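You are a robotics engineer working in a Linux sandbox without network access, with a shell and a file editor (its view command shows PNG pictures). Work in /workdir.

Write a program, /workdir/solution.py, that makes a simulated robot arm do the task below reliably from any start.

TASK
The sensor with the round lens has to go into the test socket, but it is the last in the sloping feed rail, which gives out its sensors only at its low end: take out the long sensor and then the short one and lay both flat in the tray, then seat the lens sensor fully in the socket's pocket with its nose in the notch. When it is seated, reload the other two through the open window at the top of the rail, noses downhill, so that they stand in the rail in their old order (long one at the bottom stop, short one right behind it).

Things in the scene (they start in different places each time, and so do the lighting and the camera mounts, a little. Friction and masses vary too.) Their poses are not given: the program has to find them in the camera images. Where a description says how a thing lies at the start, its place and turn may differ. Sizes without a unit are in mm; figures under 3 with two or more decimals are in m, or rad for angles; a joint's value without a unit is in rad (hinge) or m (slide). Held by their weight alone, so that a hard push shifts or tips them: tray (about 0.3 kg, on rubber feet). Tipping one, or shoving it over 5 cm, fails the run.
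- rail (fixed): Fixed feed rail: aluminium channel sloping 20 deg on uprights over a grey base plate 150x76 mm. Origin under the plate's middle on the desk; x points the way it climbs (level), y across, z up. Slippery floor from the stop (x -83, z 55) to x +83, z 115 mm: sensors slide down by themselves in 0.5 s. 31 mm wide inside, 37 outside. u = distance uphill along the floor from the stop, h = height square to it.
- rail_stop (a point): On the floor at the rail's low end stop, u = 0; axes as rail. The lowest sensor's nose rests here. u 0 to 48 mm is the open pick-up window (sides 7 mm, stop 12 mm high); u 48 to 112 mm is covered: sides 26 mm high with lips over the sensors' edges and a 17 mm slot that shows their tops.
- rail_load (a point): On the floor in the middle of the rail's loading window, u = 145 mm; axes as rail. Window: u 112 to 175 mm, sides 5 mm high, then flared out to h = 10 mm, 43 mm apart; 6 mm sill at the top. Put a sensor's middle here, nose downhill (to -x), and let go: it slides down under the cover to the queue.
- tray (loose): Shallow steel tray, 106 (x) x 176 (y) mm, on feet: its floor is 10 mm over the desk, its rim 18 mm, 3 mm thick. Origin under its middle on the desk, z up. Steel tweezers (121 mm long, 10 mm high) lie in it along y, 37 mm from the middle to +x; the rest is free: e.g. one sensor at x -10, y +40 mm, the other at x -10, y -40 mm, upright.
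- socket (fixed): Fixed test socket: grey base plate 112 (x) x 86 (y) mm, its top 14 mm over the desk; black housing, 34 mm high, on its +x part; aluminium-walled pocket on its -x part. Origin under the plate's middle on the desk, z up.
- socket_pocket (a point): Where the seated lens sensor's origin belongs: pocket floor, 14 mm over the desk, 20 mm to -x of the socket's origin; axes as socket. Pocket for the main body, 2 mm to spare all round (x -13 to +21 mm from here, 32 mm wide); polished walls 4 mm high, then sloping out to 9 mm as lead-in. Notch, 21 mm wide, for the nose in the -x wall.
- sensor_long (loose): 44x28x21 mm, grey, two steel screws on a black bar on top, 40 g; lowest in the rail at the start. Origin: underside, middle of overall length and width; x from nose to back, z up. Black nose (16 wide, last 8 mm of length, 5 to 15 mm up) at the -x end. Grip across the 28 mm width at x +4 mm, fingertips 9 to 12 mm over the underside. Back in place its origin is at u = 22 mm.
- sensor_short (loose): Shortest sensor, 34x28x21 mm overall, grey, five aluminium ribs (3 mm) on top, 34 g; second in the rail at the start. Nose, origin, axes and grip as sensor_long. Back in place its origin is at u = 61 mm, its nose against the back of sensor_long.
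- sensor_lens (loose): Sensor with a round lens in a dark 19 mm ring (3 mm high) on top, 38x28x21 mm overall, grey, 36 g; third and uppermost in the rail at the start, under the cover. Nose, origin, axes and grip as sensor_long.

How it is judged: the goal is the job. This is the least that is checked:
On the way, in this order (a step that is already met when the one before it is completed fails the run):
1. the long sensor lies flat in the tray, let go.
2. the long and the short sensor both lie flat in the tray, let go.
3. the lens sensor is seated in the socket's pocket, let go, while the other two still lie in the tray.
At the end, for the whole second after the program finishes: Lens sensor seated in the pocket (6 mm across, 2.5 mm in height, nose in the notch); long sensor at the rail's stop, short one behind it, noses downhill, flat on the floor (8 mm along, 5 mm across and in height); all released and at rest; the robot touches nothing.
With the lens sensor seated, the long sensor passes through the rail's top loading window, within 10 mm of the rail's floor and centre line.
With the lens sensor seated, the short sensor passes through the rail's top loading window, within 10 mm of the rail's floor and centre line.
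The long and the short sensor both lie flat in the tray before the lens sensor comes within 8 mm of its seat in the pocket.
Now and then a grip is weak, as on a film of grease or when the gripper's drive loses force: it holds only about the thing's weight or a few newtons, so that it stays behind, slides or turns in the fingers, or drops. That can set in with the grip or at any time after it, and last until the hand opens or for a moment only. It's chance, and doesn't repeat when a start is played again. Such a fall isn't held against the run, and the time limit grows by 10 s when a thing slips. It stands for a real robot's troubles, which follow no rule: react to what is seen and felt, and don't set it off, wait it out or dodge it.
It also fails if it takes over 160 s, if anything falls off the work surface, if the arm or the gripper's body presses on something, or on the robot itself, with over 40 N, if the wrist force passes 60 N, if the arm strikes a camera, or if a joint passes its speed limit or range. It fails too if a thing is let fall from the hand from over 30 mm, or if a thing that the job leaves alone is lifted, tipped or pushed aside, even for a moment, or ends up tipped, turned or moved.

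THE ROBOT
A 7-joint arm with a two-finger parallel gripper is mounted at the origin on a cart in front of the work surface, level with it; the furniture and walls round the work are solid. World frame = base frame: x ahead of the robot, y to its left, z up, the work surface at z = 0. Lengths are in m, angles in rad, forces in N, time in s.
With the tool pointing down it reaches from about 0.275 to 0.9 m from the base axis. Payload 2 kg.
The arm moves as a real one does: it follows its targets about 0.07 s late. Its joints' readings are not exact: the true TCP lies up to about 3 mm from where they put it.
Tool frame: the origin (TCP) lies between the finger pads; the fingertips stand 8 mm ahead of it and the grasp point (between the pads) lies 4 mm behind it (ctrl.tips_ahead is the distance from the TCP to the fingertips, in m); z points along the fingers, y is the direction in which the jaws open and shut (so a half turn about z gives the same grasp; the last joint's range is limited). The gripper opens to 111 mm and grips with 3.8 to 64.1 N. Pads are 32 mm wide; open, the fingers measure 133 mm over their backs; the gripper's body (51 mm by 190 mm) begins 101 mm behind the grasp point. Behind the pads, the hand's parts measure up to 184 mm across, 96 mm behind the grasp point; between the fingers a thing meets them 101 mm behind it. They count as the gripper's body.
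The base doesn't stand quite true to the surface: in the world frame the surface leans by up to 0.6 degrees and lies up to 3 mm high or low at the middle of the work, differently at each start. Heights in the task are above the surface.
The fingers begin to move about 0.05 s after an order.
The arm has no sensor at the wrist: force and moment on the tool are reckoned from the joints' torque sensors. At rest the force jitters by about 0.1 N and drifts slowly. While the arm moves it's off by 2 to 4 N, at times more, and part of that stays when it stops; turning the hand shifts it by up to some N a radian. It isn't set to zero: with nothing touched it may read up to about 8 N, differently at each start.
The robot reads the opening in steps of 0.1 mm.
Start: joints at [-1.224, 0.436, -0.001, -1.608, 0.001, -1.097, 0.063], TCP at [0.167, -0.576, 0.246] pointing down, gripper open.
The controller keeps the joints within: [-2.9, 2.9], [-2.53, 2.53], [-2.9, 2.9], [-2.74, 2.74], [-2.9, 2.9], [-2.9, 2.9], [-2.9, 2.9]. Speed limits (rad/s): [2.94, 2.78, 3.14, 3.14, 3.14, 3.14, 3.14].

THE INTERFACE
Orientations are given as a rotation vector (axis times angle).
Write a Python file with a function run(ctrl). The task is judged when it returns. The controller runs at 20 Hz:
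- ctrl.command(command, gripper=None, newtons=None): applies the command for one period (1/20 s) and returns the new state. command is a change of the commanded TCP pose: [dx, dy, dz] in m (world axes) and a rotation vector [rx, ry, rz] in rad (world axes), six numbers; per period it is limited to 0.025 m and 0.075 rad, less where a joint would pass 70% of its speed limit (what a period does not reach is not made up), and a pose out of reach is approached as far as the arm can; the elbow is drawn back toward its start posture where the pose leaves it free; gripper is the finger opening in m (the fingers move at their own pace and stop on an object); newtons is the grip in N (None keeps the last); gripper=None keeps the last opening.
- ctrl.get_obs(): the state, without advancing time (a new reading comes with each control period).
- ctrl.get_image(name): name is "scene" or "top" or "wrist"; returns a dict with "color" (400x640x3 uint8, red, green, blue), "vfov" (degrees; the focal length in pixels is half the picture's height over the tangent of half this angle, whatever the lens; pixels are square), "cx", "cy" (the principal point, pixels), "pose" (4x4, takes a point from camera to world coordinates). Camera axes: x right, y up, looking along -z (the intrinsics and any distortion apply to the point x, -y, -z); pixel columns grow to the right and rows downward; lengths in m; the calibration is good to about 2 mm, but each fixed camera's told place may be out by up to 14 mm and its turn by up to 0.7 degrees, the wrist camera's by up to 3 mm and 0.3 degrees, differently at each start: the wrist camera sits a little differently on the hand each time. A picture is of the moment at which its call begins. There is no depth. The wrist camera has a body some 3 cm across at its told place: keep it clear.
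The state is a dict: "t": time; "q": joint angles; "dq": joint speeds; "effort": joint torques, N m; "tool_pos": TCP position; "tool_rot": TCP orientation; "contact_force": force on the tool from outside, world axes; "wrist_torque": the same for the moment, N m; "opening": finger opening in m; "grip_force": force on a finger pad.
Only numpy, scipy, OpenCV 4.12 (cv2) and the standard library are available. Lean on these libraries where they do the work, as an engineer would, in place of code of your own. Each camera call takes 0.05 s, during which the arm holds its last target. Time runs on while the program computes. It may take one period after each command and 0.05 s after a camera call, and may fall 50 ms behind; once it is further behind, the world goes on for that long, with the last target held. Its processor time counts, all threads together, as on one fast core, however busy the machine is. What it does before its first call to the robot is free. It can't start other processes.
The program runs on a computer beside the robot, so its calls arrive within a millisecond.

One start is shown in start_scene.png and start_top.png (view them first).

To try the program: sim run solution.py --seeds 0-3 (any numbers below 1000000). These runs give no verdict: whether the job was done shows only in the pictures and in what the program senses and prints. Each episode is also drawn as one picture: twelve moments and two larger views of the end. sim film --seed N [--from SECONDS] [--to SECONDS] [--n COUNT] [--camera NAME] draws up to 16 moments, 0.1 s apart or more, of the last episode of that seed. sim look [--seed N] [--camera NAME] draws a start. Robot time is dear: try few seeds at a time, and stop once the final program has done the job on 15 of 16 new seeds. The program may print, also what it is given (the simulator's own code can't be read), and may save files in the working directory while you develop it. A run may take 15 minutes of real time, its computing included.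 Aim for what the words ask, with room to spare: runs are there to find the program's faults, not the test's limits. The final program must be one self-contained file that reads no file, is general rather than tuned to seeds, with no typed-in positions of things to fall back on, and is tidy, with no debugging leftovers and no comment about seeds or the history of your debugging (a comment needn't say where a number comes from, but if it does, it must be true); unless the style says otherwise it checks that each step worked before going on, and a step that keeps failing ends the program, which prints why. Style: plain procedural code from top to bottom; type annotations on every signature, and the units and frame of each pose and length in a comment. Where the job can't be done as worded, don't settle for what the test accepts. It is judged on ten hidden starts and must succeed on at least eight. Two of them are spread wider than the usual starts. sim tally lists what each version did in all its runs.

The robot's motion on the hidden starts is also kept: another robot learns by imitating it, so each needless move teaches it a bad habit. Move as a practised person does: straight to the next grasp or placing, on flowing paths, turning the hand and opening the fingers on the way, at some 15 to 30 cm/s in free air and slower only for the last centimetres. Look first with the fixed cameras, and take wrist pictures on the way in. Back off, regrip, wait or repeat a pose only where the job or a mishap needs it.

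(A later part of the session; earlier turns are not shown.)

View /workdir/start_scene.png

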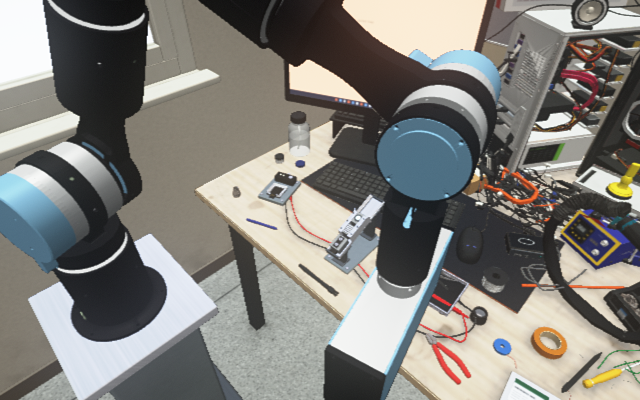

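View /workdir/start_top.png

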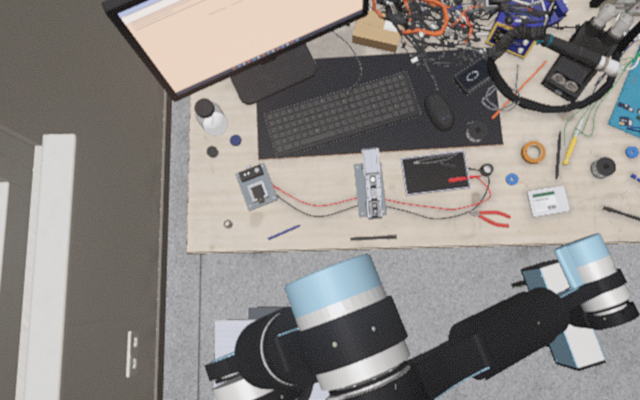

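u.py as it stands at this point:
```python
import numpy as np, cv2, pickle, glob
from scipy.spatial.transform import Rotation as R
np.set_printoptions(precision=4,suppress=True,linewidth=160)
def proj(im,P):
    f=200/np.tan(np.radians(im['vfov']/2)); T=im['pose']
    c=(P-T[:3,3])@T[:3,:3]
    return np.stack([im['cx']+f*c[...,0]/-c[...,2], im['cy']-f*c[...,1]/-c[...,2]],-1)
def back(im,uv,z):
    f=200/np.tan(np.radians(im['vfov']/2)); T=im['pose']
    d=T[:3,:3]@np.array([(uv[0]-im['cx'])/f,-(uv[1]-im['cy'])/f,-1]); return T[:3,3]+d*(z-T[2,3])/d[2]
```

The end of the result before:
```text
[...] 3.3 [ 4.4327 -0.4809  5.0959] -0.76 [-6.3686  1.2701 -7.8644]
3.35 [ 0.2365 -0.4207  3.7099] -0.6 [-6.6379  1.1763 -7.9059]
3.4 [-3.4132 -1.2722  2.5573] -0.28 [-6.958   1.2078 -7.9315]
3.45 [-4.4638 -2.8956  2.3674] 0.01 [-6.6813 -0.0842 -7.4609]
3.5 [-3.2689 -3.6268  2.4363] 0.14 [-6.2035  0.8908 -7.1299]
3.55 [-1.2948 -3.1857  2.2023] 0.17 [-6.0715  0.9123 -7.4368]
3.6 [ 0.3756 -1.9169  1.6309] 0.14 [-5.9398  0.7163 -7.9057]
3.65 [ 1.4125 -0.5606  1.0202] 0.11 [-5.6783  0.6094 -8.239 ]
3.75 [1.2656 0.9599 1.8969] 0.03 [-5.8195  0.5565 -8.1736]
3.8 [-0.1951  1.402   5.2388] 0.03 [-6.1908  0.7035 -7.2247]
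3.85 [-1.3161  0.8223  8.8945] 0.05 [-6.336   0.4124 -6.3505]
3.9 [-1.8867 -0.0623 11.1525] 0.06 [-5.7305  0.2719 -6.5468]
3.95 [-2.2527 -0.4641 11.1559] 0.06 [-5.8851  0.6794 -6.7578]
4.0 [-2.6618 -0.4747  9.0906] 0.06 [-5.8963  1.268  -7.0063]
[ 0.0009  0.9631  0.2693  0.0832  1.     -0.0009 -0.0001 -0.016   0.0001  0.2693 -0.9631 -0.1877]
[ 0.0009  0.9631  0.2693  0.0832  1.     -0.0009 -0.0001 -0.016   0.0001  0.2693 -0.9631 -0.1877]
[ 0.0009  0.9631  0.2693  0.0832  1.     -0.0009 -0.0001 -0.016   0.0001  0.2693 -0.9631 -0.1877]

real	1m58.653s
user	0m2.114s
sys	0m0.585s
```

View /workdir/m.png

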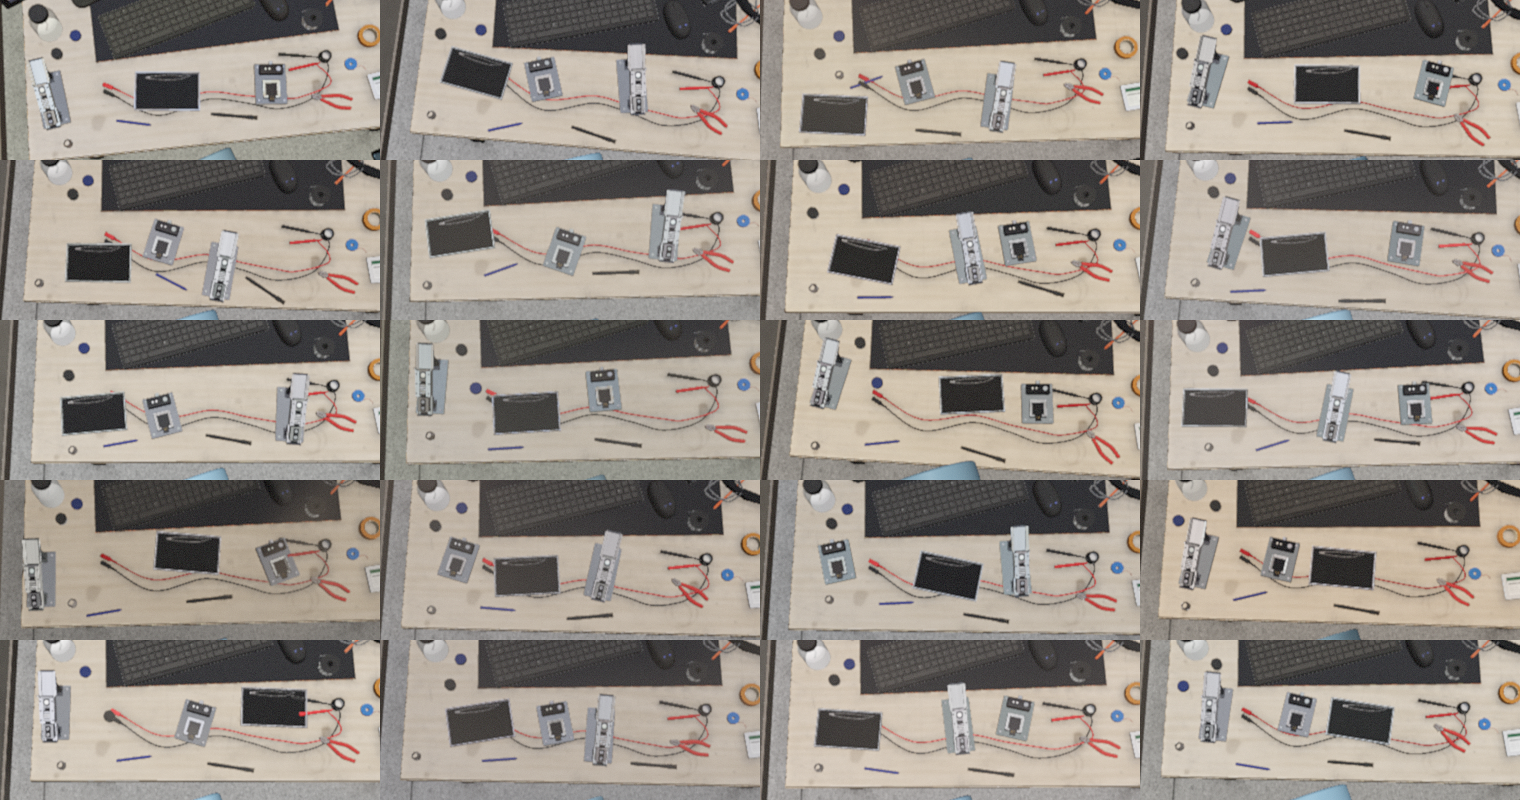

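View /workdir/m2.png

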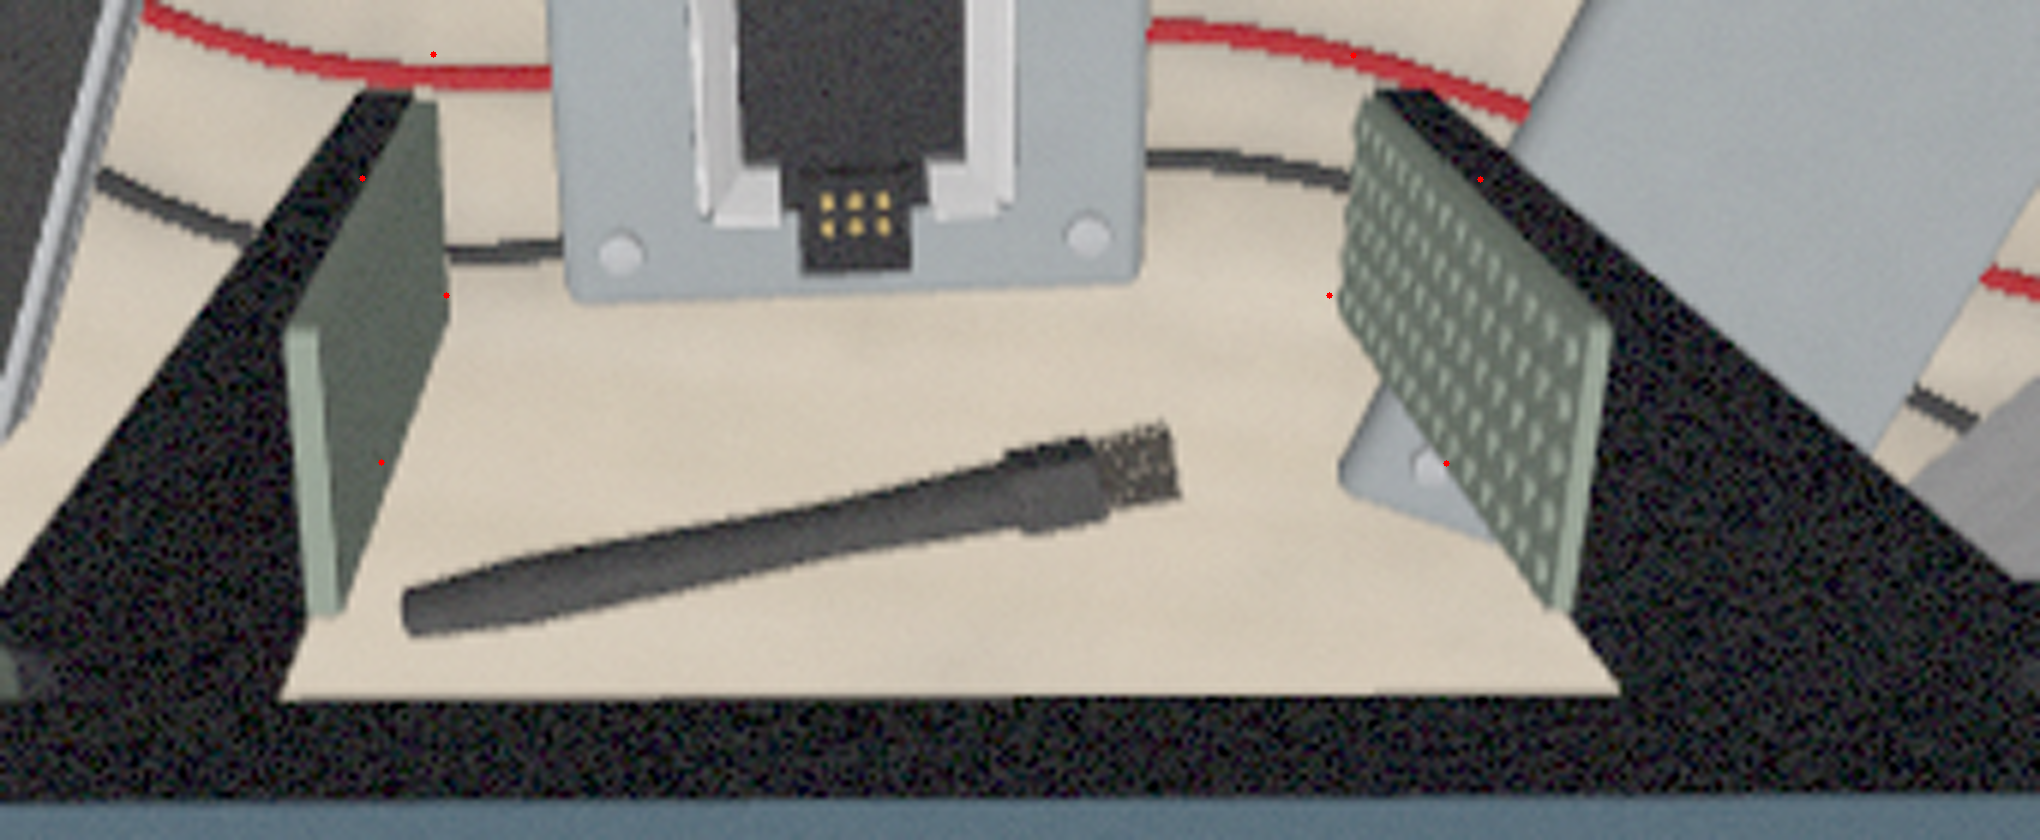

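```bash
cd /workdir; cat > a1.py <<'E'
from u import *
from scipy.ndimage import map_coordinates
ims=[cv2.imread(f'looks/wrist_{i}.png') for i in range(30)]
def edge(p):
    g=np.abs(np.diff(p));i=g.argmax();w=g[max(i-1,0):i+2];return (w@np.arange(max(i-1,0),max(i-1,0)+len(w)))/w.sum()+.5
rows=[]
for im in ims:
    g=im.astype(float).mean(2)
    palm=[315+edge(g[315:338,c:c+20].mean(1)) for c in (250,390)]
    blue=[333+edge(g[333:356,c:c+30].mean(1)) for c in (110,600)]
    ol=[195+edge(g[r,195:255])for r in (245,)]+[180+edge(g[285,180:225])]
    orr=[440+edge(g[245,440:470]),485+edge(g[285,485:520])]
    tl=215+edge(g[215:232,243:266].min(1));tr=215+edge(g[215:232,412:436].min(1))
    rows.append(palm+blue+ol+orr+[tl,tr])
rows=np.array(rows);print(rows.round(1));print(np.median(rows,0),rows.mean(0),rows.std(0))
cv2.imwrite('m.png',np.vstack([cv2.resize((255*(ims[i][210:]/255)**.55).astype('uint8'),None,fx=3,fy=3,interpolation=cv2.INTER_CUBIC) for i in (1,9,20)]))
E
python3 a1.py
```

View /workdir/m.png

```text
[[326.3 325.3 343.9 341.7 234.5 205.5 452.6 500.7 224.3 224.2]
 [323.3 323.2 340.9 339.9 200.6 193.9 448.6 496.4 223.3 223.2]
 [324.3 325.3 340.9 342.7 203.8 198.1 450.6 496.8 224.3 224.3]
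 [321.3 321.3 338.9 337.9 204.1 194.8 454.6 502.6 222.3 222.3]
 [328.9 328.6 336.4 354.2 201.9 194.9 455.5 504.6 220.3 219.3]
 [326.9 327.4 346.7 334.3 202.7 197.1 459.8 509.6 218.3 218.3]
 [324.3 324.3 342.4 341.  201.9 203.4 455.7 503.4 223.2 222.3]
 [321.3 320.3 338.  336.9 230.3 197.2 452.5 500.7 222.4 222.3]
 [322.3 323.3 338.9 340.9 201.7 194.9 450.6 496.4 223.3 223.3]
 [321.2 321.2 338.9 338.8 202.8 195.9 456.8 504.7 221.2 221.3]
 [321.3 321.3 338.3 336.7 200.7 193.8 447.7 495.3 223.3 223.3]
 [323.3 324.3 339.8 341.4 235.3 196.6 450.5 497.6 224.3 224.3]
 [321.3 320.3 338.4 337.9 229.2 195.1 455.6 503.7 221.2 221.2]
 [323.3 323.3 340.1 341.  233.5 195.9 456.7 504.7 222.2 222.2]
 [324.2 324.2 341.9 341.2 233.4 194.8 452.8 499.5 223.2 223.2]
 [321.2 321.3 339.2 338.7 200.9 182.6 450.7 496.4 222.3 222.3]
 [327.2 327.2 344.5 345.3 203.1 196.1 449.5 496.8 224.3 224.2]
 [318.3 319.3 335.4 337.2 227.5 193.4 456.7 504.6 220.4 220.3]
 [328.3 328.4 346.  347.2 234.4 194.9 451.5 497.7 224.3 225.3]
 [322.3 322.3 338.6 339.9 203.1 193.7 449.7 495.7 222.2 222.3]
 [321.2 321.2 338.8 337.7 203.1 195.8 454.8 502.5 222.2 222.2]
 [318.3 318.3 335.4 335.9 201.9 194.9 456.7 504.8 220.3 220.3]
 [321.3 320.3 337.8 336.9 205.1 182.3 453.5 500.7 222.3 222.3]
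 [326.3 326.3 343.6 344.8 232.3 180.5 452.5 500.6 224.3 224.3]
 [327.7 327.  333.9 340.2 200.9 191.5 455.7 503.6 218.4 218.3]
 [324.3 323.3 341.9 339.9 229.3 192.8 448.8 497.6 223.4 223.3]
 [327.3 327.3 344.4 344.9 232.6 196.  447.6 493.8 225.3 225.3]
 [317.3 317.3 333.9 333.9 206.1 196.8 457.5 506.8 221.4 221.3]
 [330.5 330.7 336.9 342.6 203.1 193.8 455.7 502.6 219.4 219.3]
 [327.3 326.3 345.7 343.5 233.5 194.9 451.3 498.5 224.3 224.3]]
[323.2813 323.2926 339.0559 340.0504 203.9515 194.9099 452.7033 500.6896 222.3477 222.3166] [323.7337 323.6616 340.0085 340.5038 214.4385 194.3976 453.0888 500.6459 222.392  222.3476] [ 3.2963  3.2787  3.4521  4.0787 14.5858  4.9985  3.203   3.8889  1.7997  1.8827]
```

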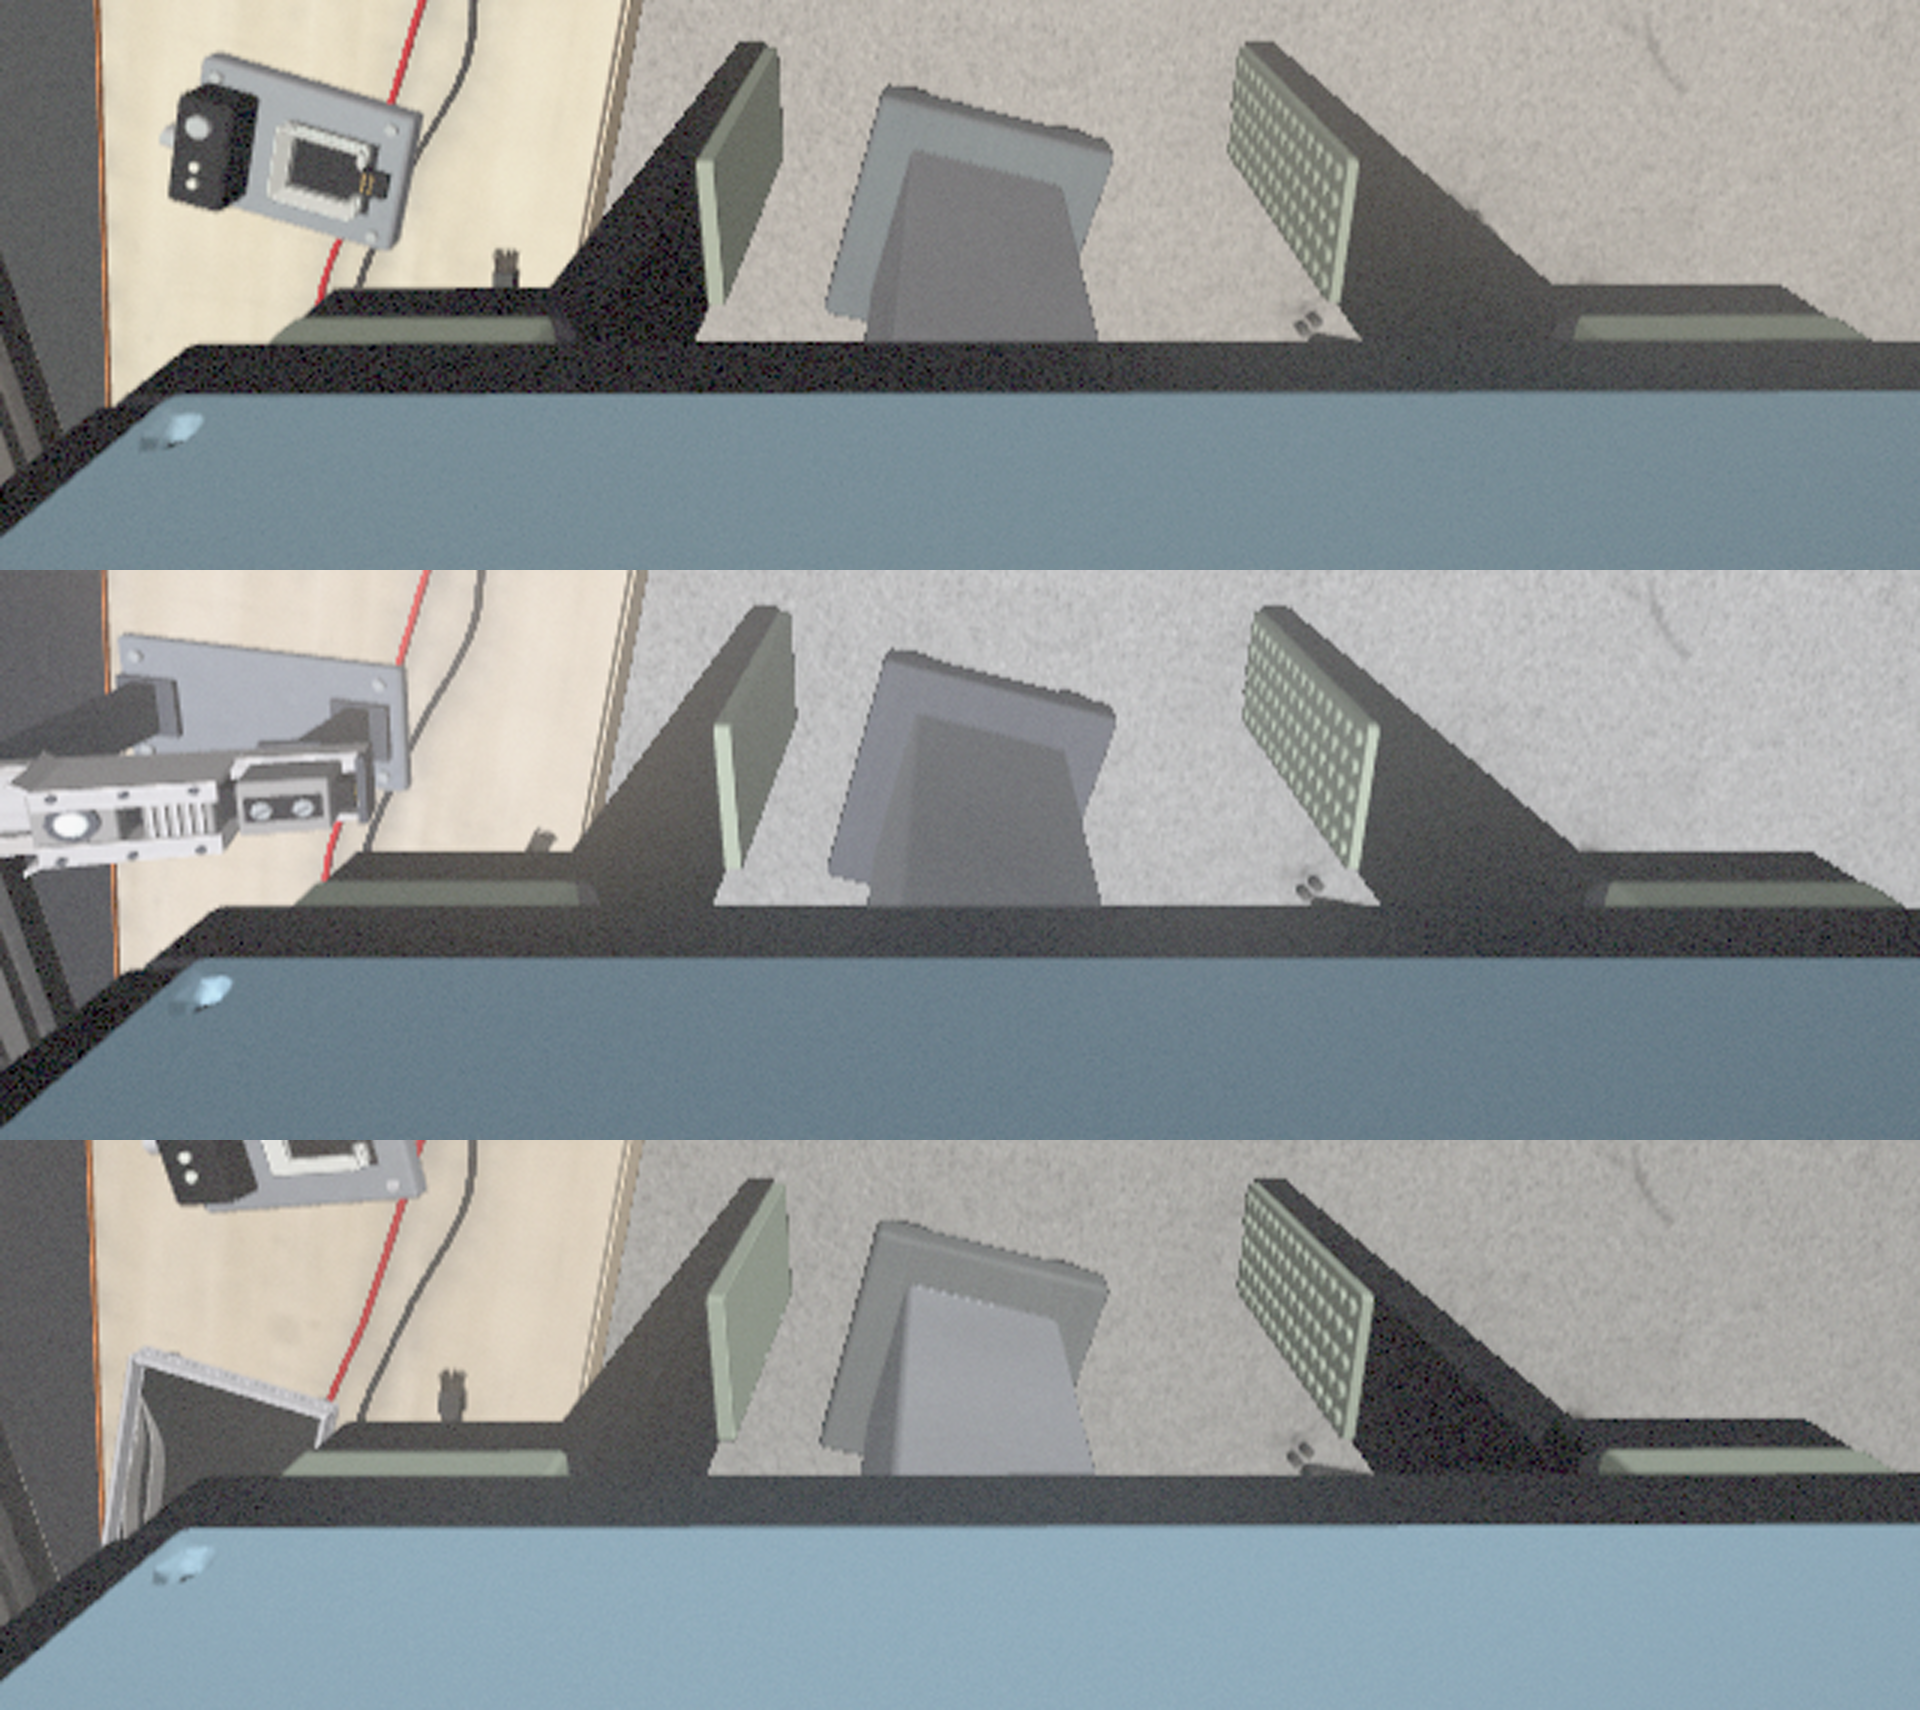

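```bash
cd /workdir; cat > a2.py <<'E'
from u import *
from scipy.optimize import least_squares
from scipy.sparse import lil_matrix
from scipy.ndimage import map_coordinates
v,l=pickle.load(open('data/p1.pkl','rb'))
# straightness of long edges
def line(i,a,b,w=6):
    g=v[i]['color'].astype(float)[...,2];a=np.array(a,float);b=np.array(b,float);d=(b-a)/np.linalg.norm(b-a);n=np.array([-d[1],d[0]])
    t=np.linspace(0,1,200);s=np.arange(-w,w+.01,.25)
    P=a+(b-a)*t[:,None,None]+n*s[None,:,None];pr=map_coordinates(g,[P[...,1],P[...,0]],order=3)
    e=s[np.abs(np.gradient(pr,axis=1)).argmax(1)];e=e-np.polyval(np.polyfit(t,e,1),t)
    print(i,e.reshape(10,20).mean(1).round(2))
k=1920/1882
line(3,[12,150*k],[480*k,2]);line(7,[15*k,238*k],[500*k,97*k]);line(9,[108*k,47*k],[620*k,99*k]);line(10,[40*k,25*k],[620*k,86*k])
sift=cv2.SIFT_create(contrastThreshold=.02);F=[]
for x in v:
    m=np.full((800,1280),255,'uint8');m[590:]=0;m[430:,340:550]=0;m[430:,810:1080]=0
    kp,d=sift.detectAndCompute(cv2.resize(cv2.cvtColor(x['color'],cv2.COLOR_RGB2GRAY),None,fx=2,fy=2,interpolation=cv2.INTER_CUBIC),m)
    F.append(((np.array([q.pt for q in kp])-.25+.5)/2-.5,d))
f0=200/np.tan(np.radians(v[0]['vfov']/2));print(f0)
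def rays(T,uv,I):
    x=(uv-[v[0]['cx']+I[1],v[0]['cy']+I[2]])/(f0+I[0]);x=x*(1+I[3]*(x**2).sum(1,keepdims=True))
    d=np.c_[x[:,0],-x[:,1],-np.ones(len(x))];return d@T[:3,:3].T
def epi(Ta,Tb,a,b,I):
    da,db=rays(Ta,a,I),rays(Tb,b,I);t=Tb[:3,3]-Ta[:3,3]
    la=np.cross(t,db)@Ta[:3,:3];lb=np.cross(t,da)@Tb[:3,:3]
    return f0*(np.cross(t,db)*da).sum(1)/np.sqrt((la[:,:2]**2).sum(1)+(lb[:,:2]**2).sum(1))
M=[]
for i in range(15):
  for j in range(i+1,15):
    mm=[a for a,b in cv2.BFMatcher().knnMatch(F[i][1],F[j][1],k=2) if a.distance<.6*b.distance]
    if len(mm)<12: continue
    a=F[i][0][[q.queryIdx for q in mm]];b=F[j][0][[q.trainIdx for q in mm]]
    ok=np.abs(epi(v[i]['pose'],v[j]['pose'],a,b,np.zeros(4)))<4
    M.append((i,j,a[ok],b[ok]))
print(sum(len(m[2]) for m in M))
def D(x):
    T=np.eye(4);T[:3,:3]=R.from_rotvec(np.radians(x[3:6])).as_matrix();T[:3,3]=x[:3]/1000;return T
for freeI in (0,1):
  def res(x):
    T=[q['pose']@D(x[4:10])@D(x[10+6*i:16+6*i]) for i,q in enumerate(v)]
    r=np.concatenate([epi(T[i],T[j],a,b,x[:4]) for i,j,a,b in M])/.3
    r=np.sign(r)*np.sqrt(np.log1p(r*r))
    return np.r_[r,x[:4]/(np.array([10,10,10,.1])*(1 if freeI else 1e-3)),x[4:10]/[5,5,5,1,1,1],x[10:]/np.tile([.3,.3,.3,.04,.04,.04],15)]
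  s=least_squares(res,np.zeros(100),x_scale='jac',max_nfev=30);print(s.cost,s.x[:10],np.sqrt(np.diag(np.linalg.inv(s.jac.T@s.jac)))[:10])
E
python3 a2.py
```

```text
3 [ 0.11  0.06  0.16 -0.02 -0.06 -0.12 -0.21 -0.31 -0.21  0.6 ]
7 [-0.07 -0.03 -0.01  0.08  0.1   0.01 -0.   -0.06  0.01 -0.03]
9 [ 0.02 -0.02  0.04 -0.03 -0.02  0.   -0.01  0.02 -0.08  0.07]
10 [-0.    0.06  0.   -0.06 -0.02  0.   -0.    0.02  0.02 -0.01]
284.9485717369519
4638
1616.6041772348196 [ 0.0003  0.0001  0.0004 -0.     -0.4363  2.9075  2.9255  0.1531 -0.22   -0.8104] [0.01   0.01   0.01   0.0001 0.4824 0.444  0.6182 0.06   0.0331 0.0418]
1614.9726358553746 [ 0.4715  0.0438  0.4488 -0.0003 -0.3365  2.6503  3.3878  0.0971 -0.2087 -0.8094] [0.3522 0.251  0.3043 0.0005 0.4985 0.5641 0.673  0.0671 0.0359 0.0423]
```

```bash
cd /workdir; cat > a3.py <<'E'
from u import *
from scipy.optimize import least_squares
from scipy.ndimage import map_coordinates
# bundle: finger outline + per-start camera offsets
v,l=pickle.load(open('data/p1.pkl','rb'));im=v[10]
T=np.eye(4);T[:3,:3]=R.from_rotvec(im['obs']['tool_rot']).as_matrix();T[:3,3]=im['obs']['tool_pos'];M=np.linalg.inv(T)@im['pose']
ims=[cv2.imread(f'looks/wrist_{i}.png').astype(float).mean(2) for i in range(30)]
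w=55.57
def lines(g):
    xf,a,b,xp,ze,th,xb,xs=g;L=[]
    for s in(-1,1):
        L+=[([xf,s*(w+a),8],[xf,s*(w+b),-80],-s),([xf,s*(w+4),8],[xf,s*(w+a-.5),8],-s),([-xp,s*w,8],[xp,s*w,8],-s),([-xp,s*w,ze],[-xp,s*w,8],-s),([-xp,s*(w+th),ze],[xp,s*(w+th),ze],-s),([xp,s*(w+th),ze],[xp,s*(w+th),8],-s)]
    L+=[([xb,-50,-105],[xb,50,-105],-1)]
    return L
def D(x):
    T=np.eye(4);T[:3,:3]=R.from_rotvec(np.radians(x[3:6])).as_matrix()@M[:3,:3];T[:3,3]=M[:3,3]+x[:3]/1000;return T
t=np.linspace(.12,.88,16)[:,None]
def pts(g,x):
    c=dict(im,pose=D(x));P=[];N=[]
    for a,b,s in lines(g):
        q=proj(c,(np.array(a)*(1-t)+np.array(b)*t)/1000);d=q[-1]-q[0];d/=np.linalg.norm(d);P.append(q);N.append(np.tile([-d[1]*s,d[0]*s],(16,1)))
    return np.vstack(P),np.vstack(N)
g=np.array([15,10,23,14,-50,3,19,0.]);X=np.zeros((30,6));X[:,0]=2.3
for rng in (6,4,3,2,2):
    obs=[]
    for I,x in zip(ims,X):
        P,N=pts(g,x);s=np.arange(-rng,rng+.01,.1);Q=P[:,None]+N[:,None]*s[:,None]
        gr=map_coordinates(I,(Q+N[:,None]*.7).T[::-1],order=3).T-map_coordinates(I,(Q-N[:,None]*.7).T[::-1],order=3).T
        obs.append((P+N*s[gr.argmax(1)][:,None],N,gr.max(1)>10))
    def res(z,raw=False):
        r=np.array([((pts(z[:8],x)[0]-o[0])*o[1]).sum(1)*o[2] for x,o in zip(z[8:].reshape(-1,6),obs)])
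        if raw:return r
        r=r.ravel()/.5
        return np.r_[np.sign(r)*np.sqrt(np.log1p(r*r)),z[8:]/np.tile([5,5,5,.1,.1,.2],30),z[7]]
    n=13*16;S=np.zeros((30*n+181,188));S[:30*n,:8]=1;S[-1,7]=1
    for i in range(30):S[i*n:(i+1)*n,8+6*i:14+6*i]=1
    S[30*n:-1,8:]=np.eye(180)
    s=least_squares(res,np.r_[g,X.ravel()],jac_sparsity=S,x_scale='jac',max_nfev=15);g=s.x[:8];X=s.x[8:].reshape(-1,6);print(g,s.cost)
r=res(s.x,True).reshape(30,13,16);print(np.median(r,(0,2)),np.median(abs(r),(0,2)),np.array([o[2] for o in obs]).reshape(30,13,16).mean((0,2)));print(X.round(2),X.mean(0),X.std(0))
E
python3 a3.py
```

```text
[ 16.2179   5.3885  21.3271  13.7548 -48.0165   3.9461  21.214    0.    ] 2663.121665993229
[ 16.2095   7.1308  16.6446  13.7679 -48.0703   3.9447  21.2369   0.    ] 1541.153522416702
[ 16.0286   8.8483  12.0506  13.87   -48.5618   3.7692  21.0594   0.    ] 1054.8930476425978
[ 15.7895   9.2355  11.4927  14.0266 -49.3025   3.4892  20.8354   0.    ] 725.1743354143804
[ 15.7719   9.2331  11.4941  14.0404 -49.3789   3.4645  20.8077   0.    ] 715.854861507139
[-0.2107  0.0001 -0.0003 -0.2127 -0.002   0.0025  0.3796 -0.0873  0.1958  0.1112 -0.0046 -0.0003  0.    ] [0.212  0.0933 0.2814 0.2153 0.0982 0.1017 0.3803 0.1016 0.3152 0.1901 0.1059 0.1048 0.1079] [1.     1.     1.     1.     1.     0.9979 1.     1.     1.     1.     1.     1.     0.9062]
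[[ 3.8  -0.68  1.15 -0.04 -0.    0.07]
 [ 3.4   2.56  0.69  0.07 -0.04  0.11]
 [ 4.58  0.31 -0.04  0.19 -0.08  0.02]
 [ 1.77  0.22  1.38 -0.    0.09  0.05]
 [ 1.34  0.61 -2.37  0.    0.09  0.29]
 [-0.16 -0.36 -1.2   0.06  0.05 -0.01]
 [ 2.28 -0.21  2.45  0.02  0.01  0.26]
 [ 1.84  1.44  0.71  0.12  0.15  0.13]
 [ 2.73  1.72  0.91  0.17  0.08  0.01]
 [ 2.63 -0.91  1.25  0.06 -0.25 -0.  ]
 [ 3.98  2.24 -1.15 -0.01 -0.03  0.08]
 [ 4.48 -0.14 -0.72  0.2   0.01  0.05]
 [ 1.11  0.63  1.96  0.03  0.03  0.03]
 [ 2.66 -0.93  1.85  0.14 -0.17  0.04]
 [ 3.89 -0.39  0.94  0.01 -0.18  0.03]
 [ 1.25  3.06  1.68  0.02  0.21  0.03]
 [ 4.08  0.95  1.95  0.1  -0.12  0.02]
 [ 0.37  1.11  2.17  0.16  0.   -0.03]
 [ 4.12 -0.36  2.49  0.08 -0.12 -0.21]
 [ 3.51  1.88  0.54  0.06 -0.25 -0.05]
 [ 1.83  0.27  1.24  0.04  0.09  0.05]
 [ 1.3   0.45  1.    0.14 -0.1   0.05]
 [ 3.38  0.09 -0.59  0.08 -0.11  0.09]
 [ 2.62  0.34  2.6   0.14  0.15  0.05]
 [-0.35  2.7  -0.92  0.01  0.06  0.1 ]
 [ 3.77  2.19  0.68 -0.03 -0.14  0.09]
 [ 4.56  0.99  1.01  0.02  0.02 -0.  ]
 [ 1.91 -1.09 -0.78  0.16  0.04  0.11]
 [ 1.03  1.76 -0.72  0.07 -0.1   0.04]
 [ 3.96  0.11  1.81  0.   -0.1   0.15]] [ 2.5895  0.6859  0.7322  0.0693 -0.0241  0.0545] [1.4106 1.1376 1.2614 0.0672 0.1159 0.0867]
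```

```bash
cd /workdir; cat > probe2.py <<'E'
import numpy as np, pickle, time
def run(ctrl):
    out=[]
    for w in (.111,.09,.07,.05,.03,.012):
        tr=[]
        for i in range(9): o=ctrl.command(np.zeros(6),w);tr.append(round(o['opening']*1000,1))
        print(tr)
        out.append((o['opening'],ctrl.get_image('wrist')['color']))
    pickle.dump(out,open('data/p2_%d.pkl'%(time.time()*1e6),'wb'))
E
sim run probe2.py --seeds 0-1 | head -12
python3 - <<'E'
s=open('/workdir/a3.py').read()
s=s.replace("ims=[cv2.imread(f'looks/wrist_{i}.png').astype(float).mean(2) for i in range(30)]","""lin=lambda a:255*((a/255.)**2.2).mean(2)
ims=[(i,55.57,lin(cv2.imread(f'looks/wrist_{i}.png'))) for i in range(28)]
for k,f in enumerate(glob.glob('data/p2_*')): ims+=[(28+k,o*500,lin(c)) for o,c in pickle.load(open(f,'rb'))]
NI=len(ims)""")
s=s.replace("def lines(g)","def lines(g,w)").replace("def pts(g,x)","def pts(g,x,w)").replace("in lines(g)","in lines(g,w)")
s=s.replace("for I,x in zip(ims,X):\n        P,N=pts(g,x)","for k,w,I in ims:\n        P,N=pts(g,X[k],w)")
s=s.replace("pts(z[:8],x)[0]","pts(z[:8],z[8+6*k:14+6*k],w)[0]").replace("for x,o in zip(z[8:].reshape(-1,6),obs)","for (k,w,I),o in zip(ims,obs)")
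s=s.replace("30*n","NI*n").replace("for i in range(30):S[i*n:(i+1)*n,8+6*i:14+6*i]=1","for i,(k,w,I) in enumerate(ims):S[i*n:(i+1)*n,8+6*k:14+6*k]=1").replace("reshape(30,13,16)","reshape(NI,13,16)")
s=s.replace("s*w,","s*(w+xs),").replace("gr.max(1)>10","gr.max(1)>3").replace("g=np.array([15,10,23,14,-50,3,19,0.])","g=np.array([15.8,9.3,11.5,14,-49.4,3.5,20.8,0.])").replace("(6,4,3,2,2)","(9,4,3,2,2)")
open('/workdir/a3.py','w').write(s)
E
python3 a3.py
```

```text
seed 0: ran (4.3 s)
  peaks (forces smoothed over 0.04 s; joint_speed as a share of its limit): {'wrist_N': 0.03, 'joint_speed': 0.0}
  printed:
    [111.1, 111.0, 111.0, 111.0, 111.0, 111.0, 111.0, 111.0, 111.0]
    [111.0, 104.7, 95.5, 92.0, 90.6, 90.3, 90.0, 90.0, 90.0]
    [90.0, 83.7, 75.0, 71.7, 70.6, 70.3, 70.0, 70.0, 70.0]
    [70.0, 63.7, 55.0, 51.7, 50.6, 50.3, 50.0, 50.0, 50.0]
    [50.0, 43.7, 35.0, 31.7, 30.6, 30.3, 30.1, 30.0, 30.0]
    [30.0, 23.7, 16.1, 13.4, 12.6, 12.2, 12.1, 12.1, 12.0]
seed 1: ran (4.3 s)
  peaks (forces smoothed over 0.04 s; joint_speed as a share of its limit): {'wrist_N': 0.04, 'joint_speed': 0.0}
  printed:
[ 15.6241   9.1291  11.4767  14.282  -50.4168   2.7947  20.7897  -0.0965] 3909.940789670661
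[ 15.6378   9.1365  11.4371  14.2648 -50.4237   2.7978  20.7753  -0.1001] 1989.5078146136466
[ 15.6422   9.1164  11.3921  14.2371 -50.3553   2.7803  20.8218  -0.1346] 1376.600239372674
[ 15.647    9.0972  11.3765  14.2196 -50.291    2.7812  20.8556  -0.1558] 1235.736517933784
[ 15.6472   9.0988  11.3757  14.2224 -50.2962   2.78    20.8522  -0.1544] 1230.8472745373156
[-0.1078 -0.0028 -0.0039 -0.3521  0.0021  0.0986  0.2915 -0.0008  0.2096  0.2003 -0.0022 -0.101   0.    ] [0.1974 0.0989 0.2908 0.4    0.104  0.1011 0.299  0.1004 0.3958 0.2018 0.1014 0.104  0.1021] [0.9953 1.     0.9859 0.975  0.9859 1.     1.     1.     0.9969 0.9797 1.     1.     0.8422]
[[ 3.4  -0.45  1.56 -0.01 -0.02  0.1 ]
 [ 3.01  2.69  1.17  0.07 -0.05  0.12]
 [ 4.24  0.51  0.41  0.21 -0.11  0.04]
 [ 1.45  0.47  1.82  0.03  0.07  0.08]
 [ 0.96  0.84 -1.89  0.02  0.08  0.32]
 [-0.48 -0.07 -0.79  0.1   0.03  0.02]
 [ 1.92 -0.01  2.86  0.04 -0.01  0.28]
 [ 1.48  1.63  1.14  0.14  0.13  0.14]
 [ 2.35  1.89  1.3   0.17  0.08  0.05]
 [ 2.29 -0.68  1.76  0.08 -0.28  0.04]
 [ 3.57  2.45 -0.74  0.02 -0.03  0.1 ]
 [ 4.22  0.15 -0.32  0.25 -0.03  0.06]
 [ 0.79  0.85  2.41  0.05 -0.01  0.06]
 [ 2.22 -0.69  2.32  0.17 -0.17  0.07]
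 [ 3.46 -0.15  1.46  0.02 -0.19  0.06]
 [ 0.89  3.24  2.19  0.04  0.19  0.05]
 [ 3.7   1.27  2.44  0.13 -0.14  0.07]
 [ 0.01  1.33  2.57  0.2   0.   -0.01]
 [ 3.76 -0.09  2.9   0.11 -0.13 -0.17]
 [ 3.07  2.16  1.01  0.08 -0.24 -0.  ]
 [ 1.49  0.56  1.7   0.07  0.08  0.09]
 [ 1.01  0.61  1.43  0.15 -0.13  0.05]
 [ 3.04  0.34 -0.18  0.1  -0.14  0.13]
 [ 2.23  0.56  2.98  0.16  0.15  0.06]
 [-0.69  2.91 -0.49  0.03  0.04  0.13]
 [ 3.44  2.45  1.12 -0.   -0.16  0.14]
 [ 4.16  1.2   1.44  0.04  0.01  0.02]
 [ 1.57 -0.84 -0.31  0.2   0.02  0.11]
 [ 3.12  2.76  1.1   0.08 -0.08  0.14]
 [ 3.47 -0.5   1.51 -0.04 -0.03  0.12]] [ 2.304   0.9122  1.1965  0.0903 -0.0358  0.0822] [1.3726 1.1795 1.2189 0.0725 0.1146 0.0839]
```

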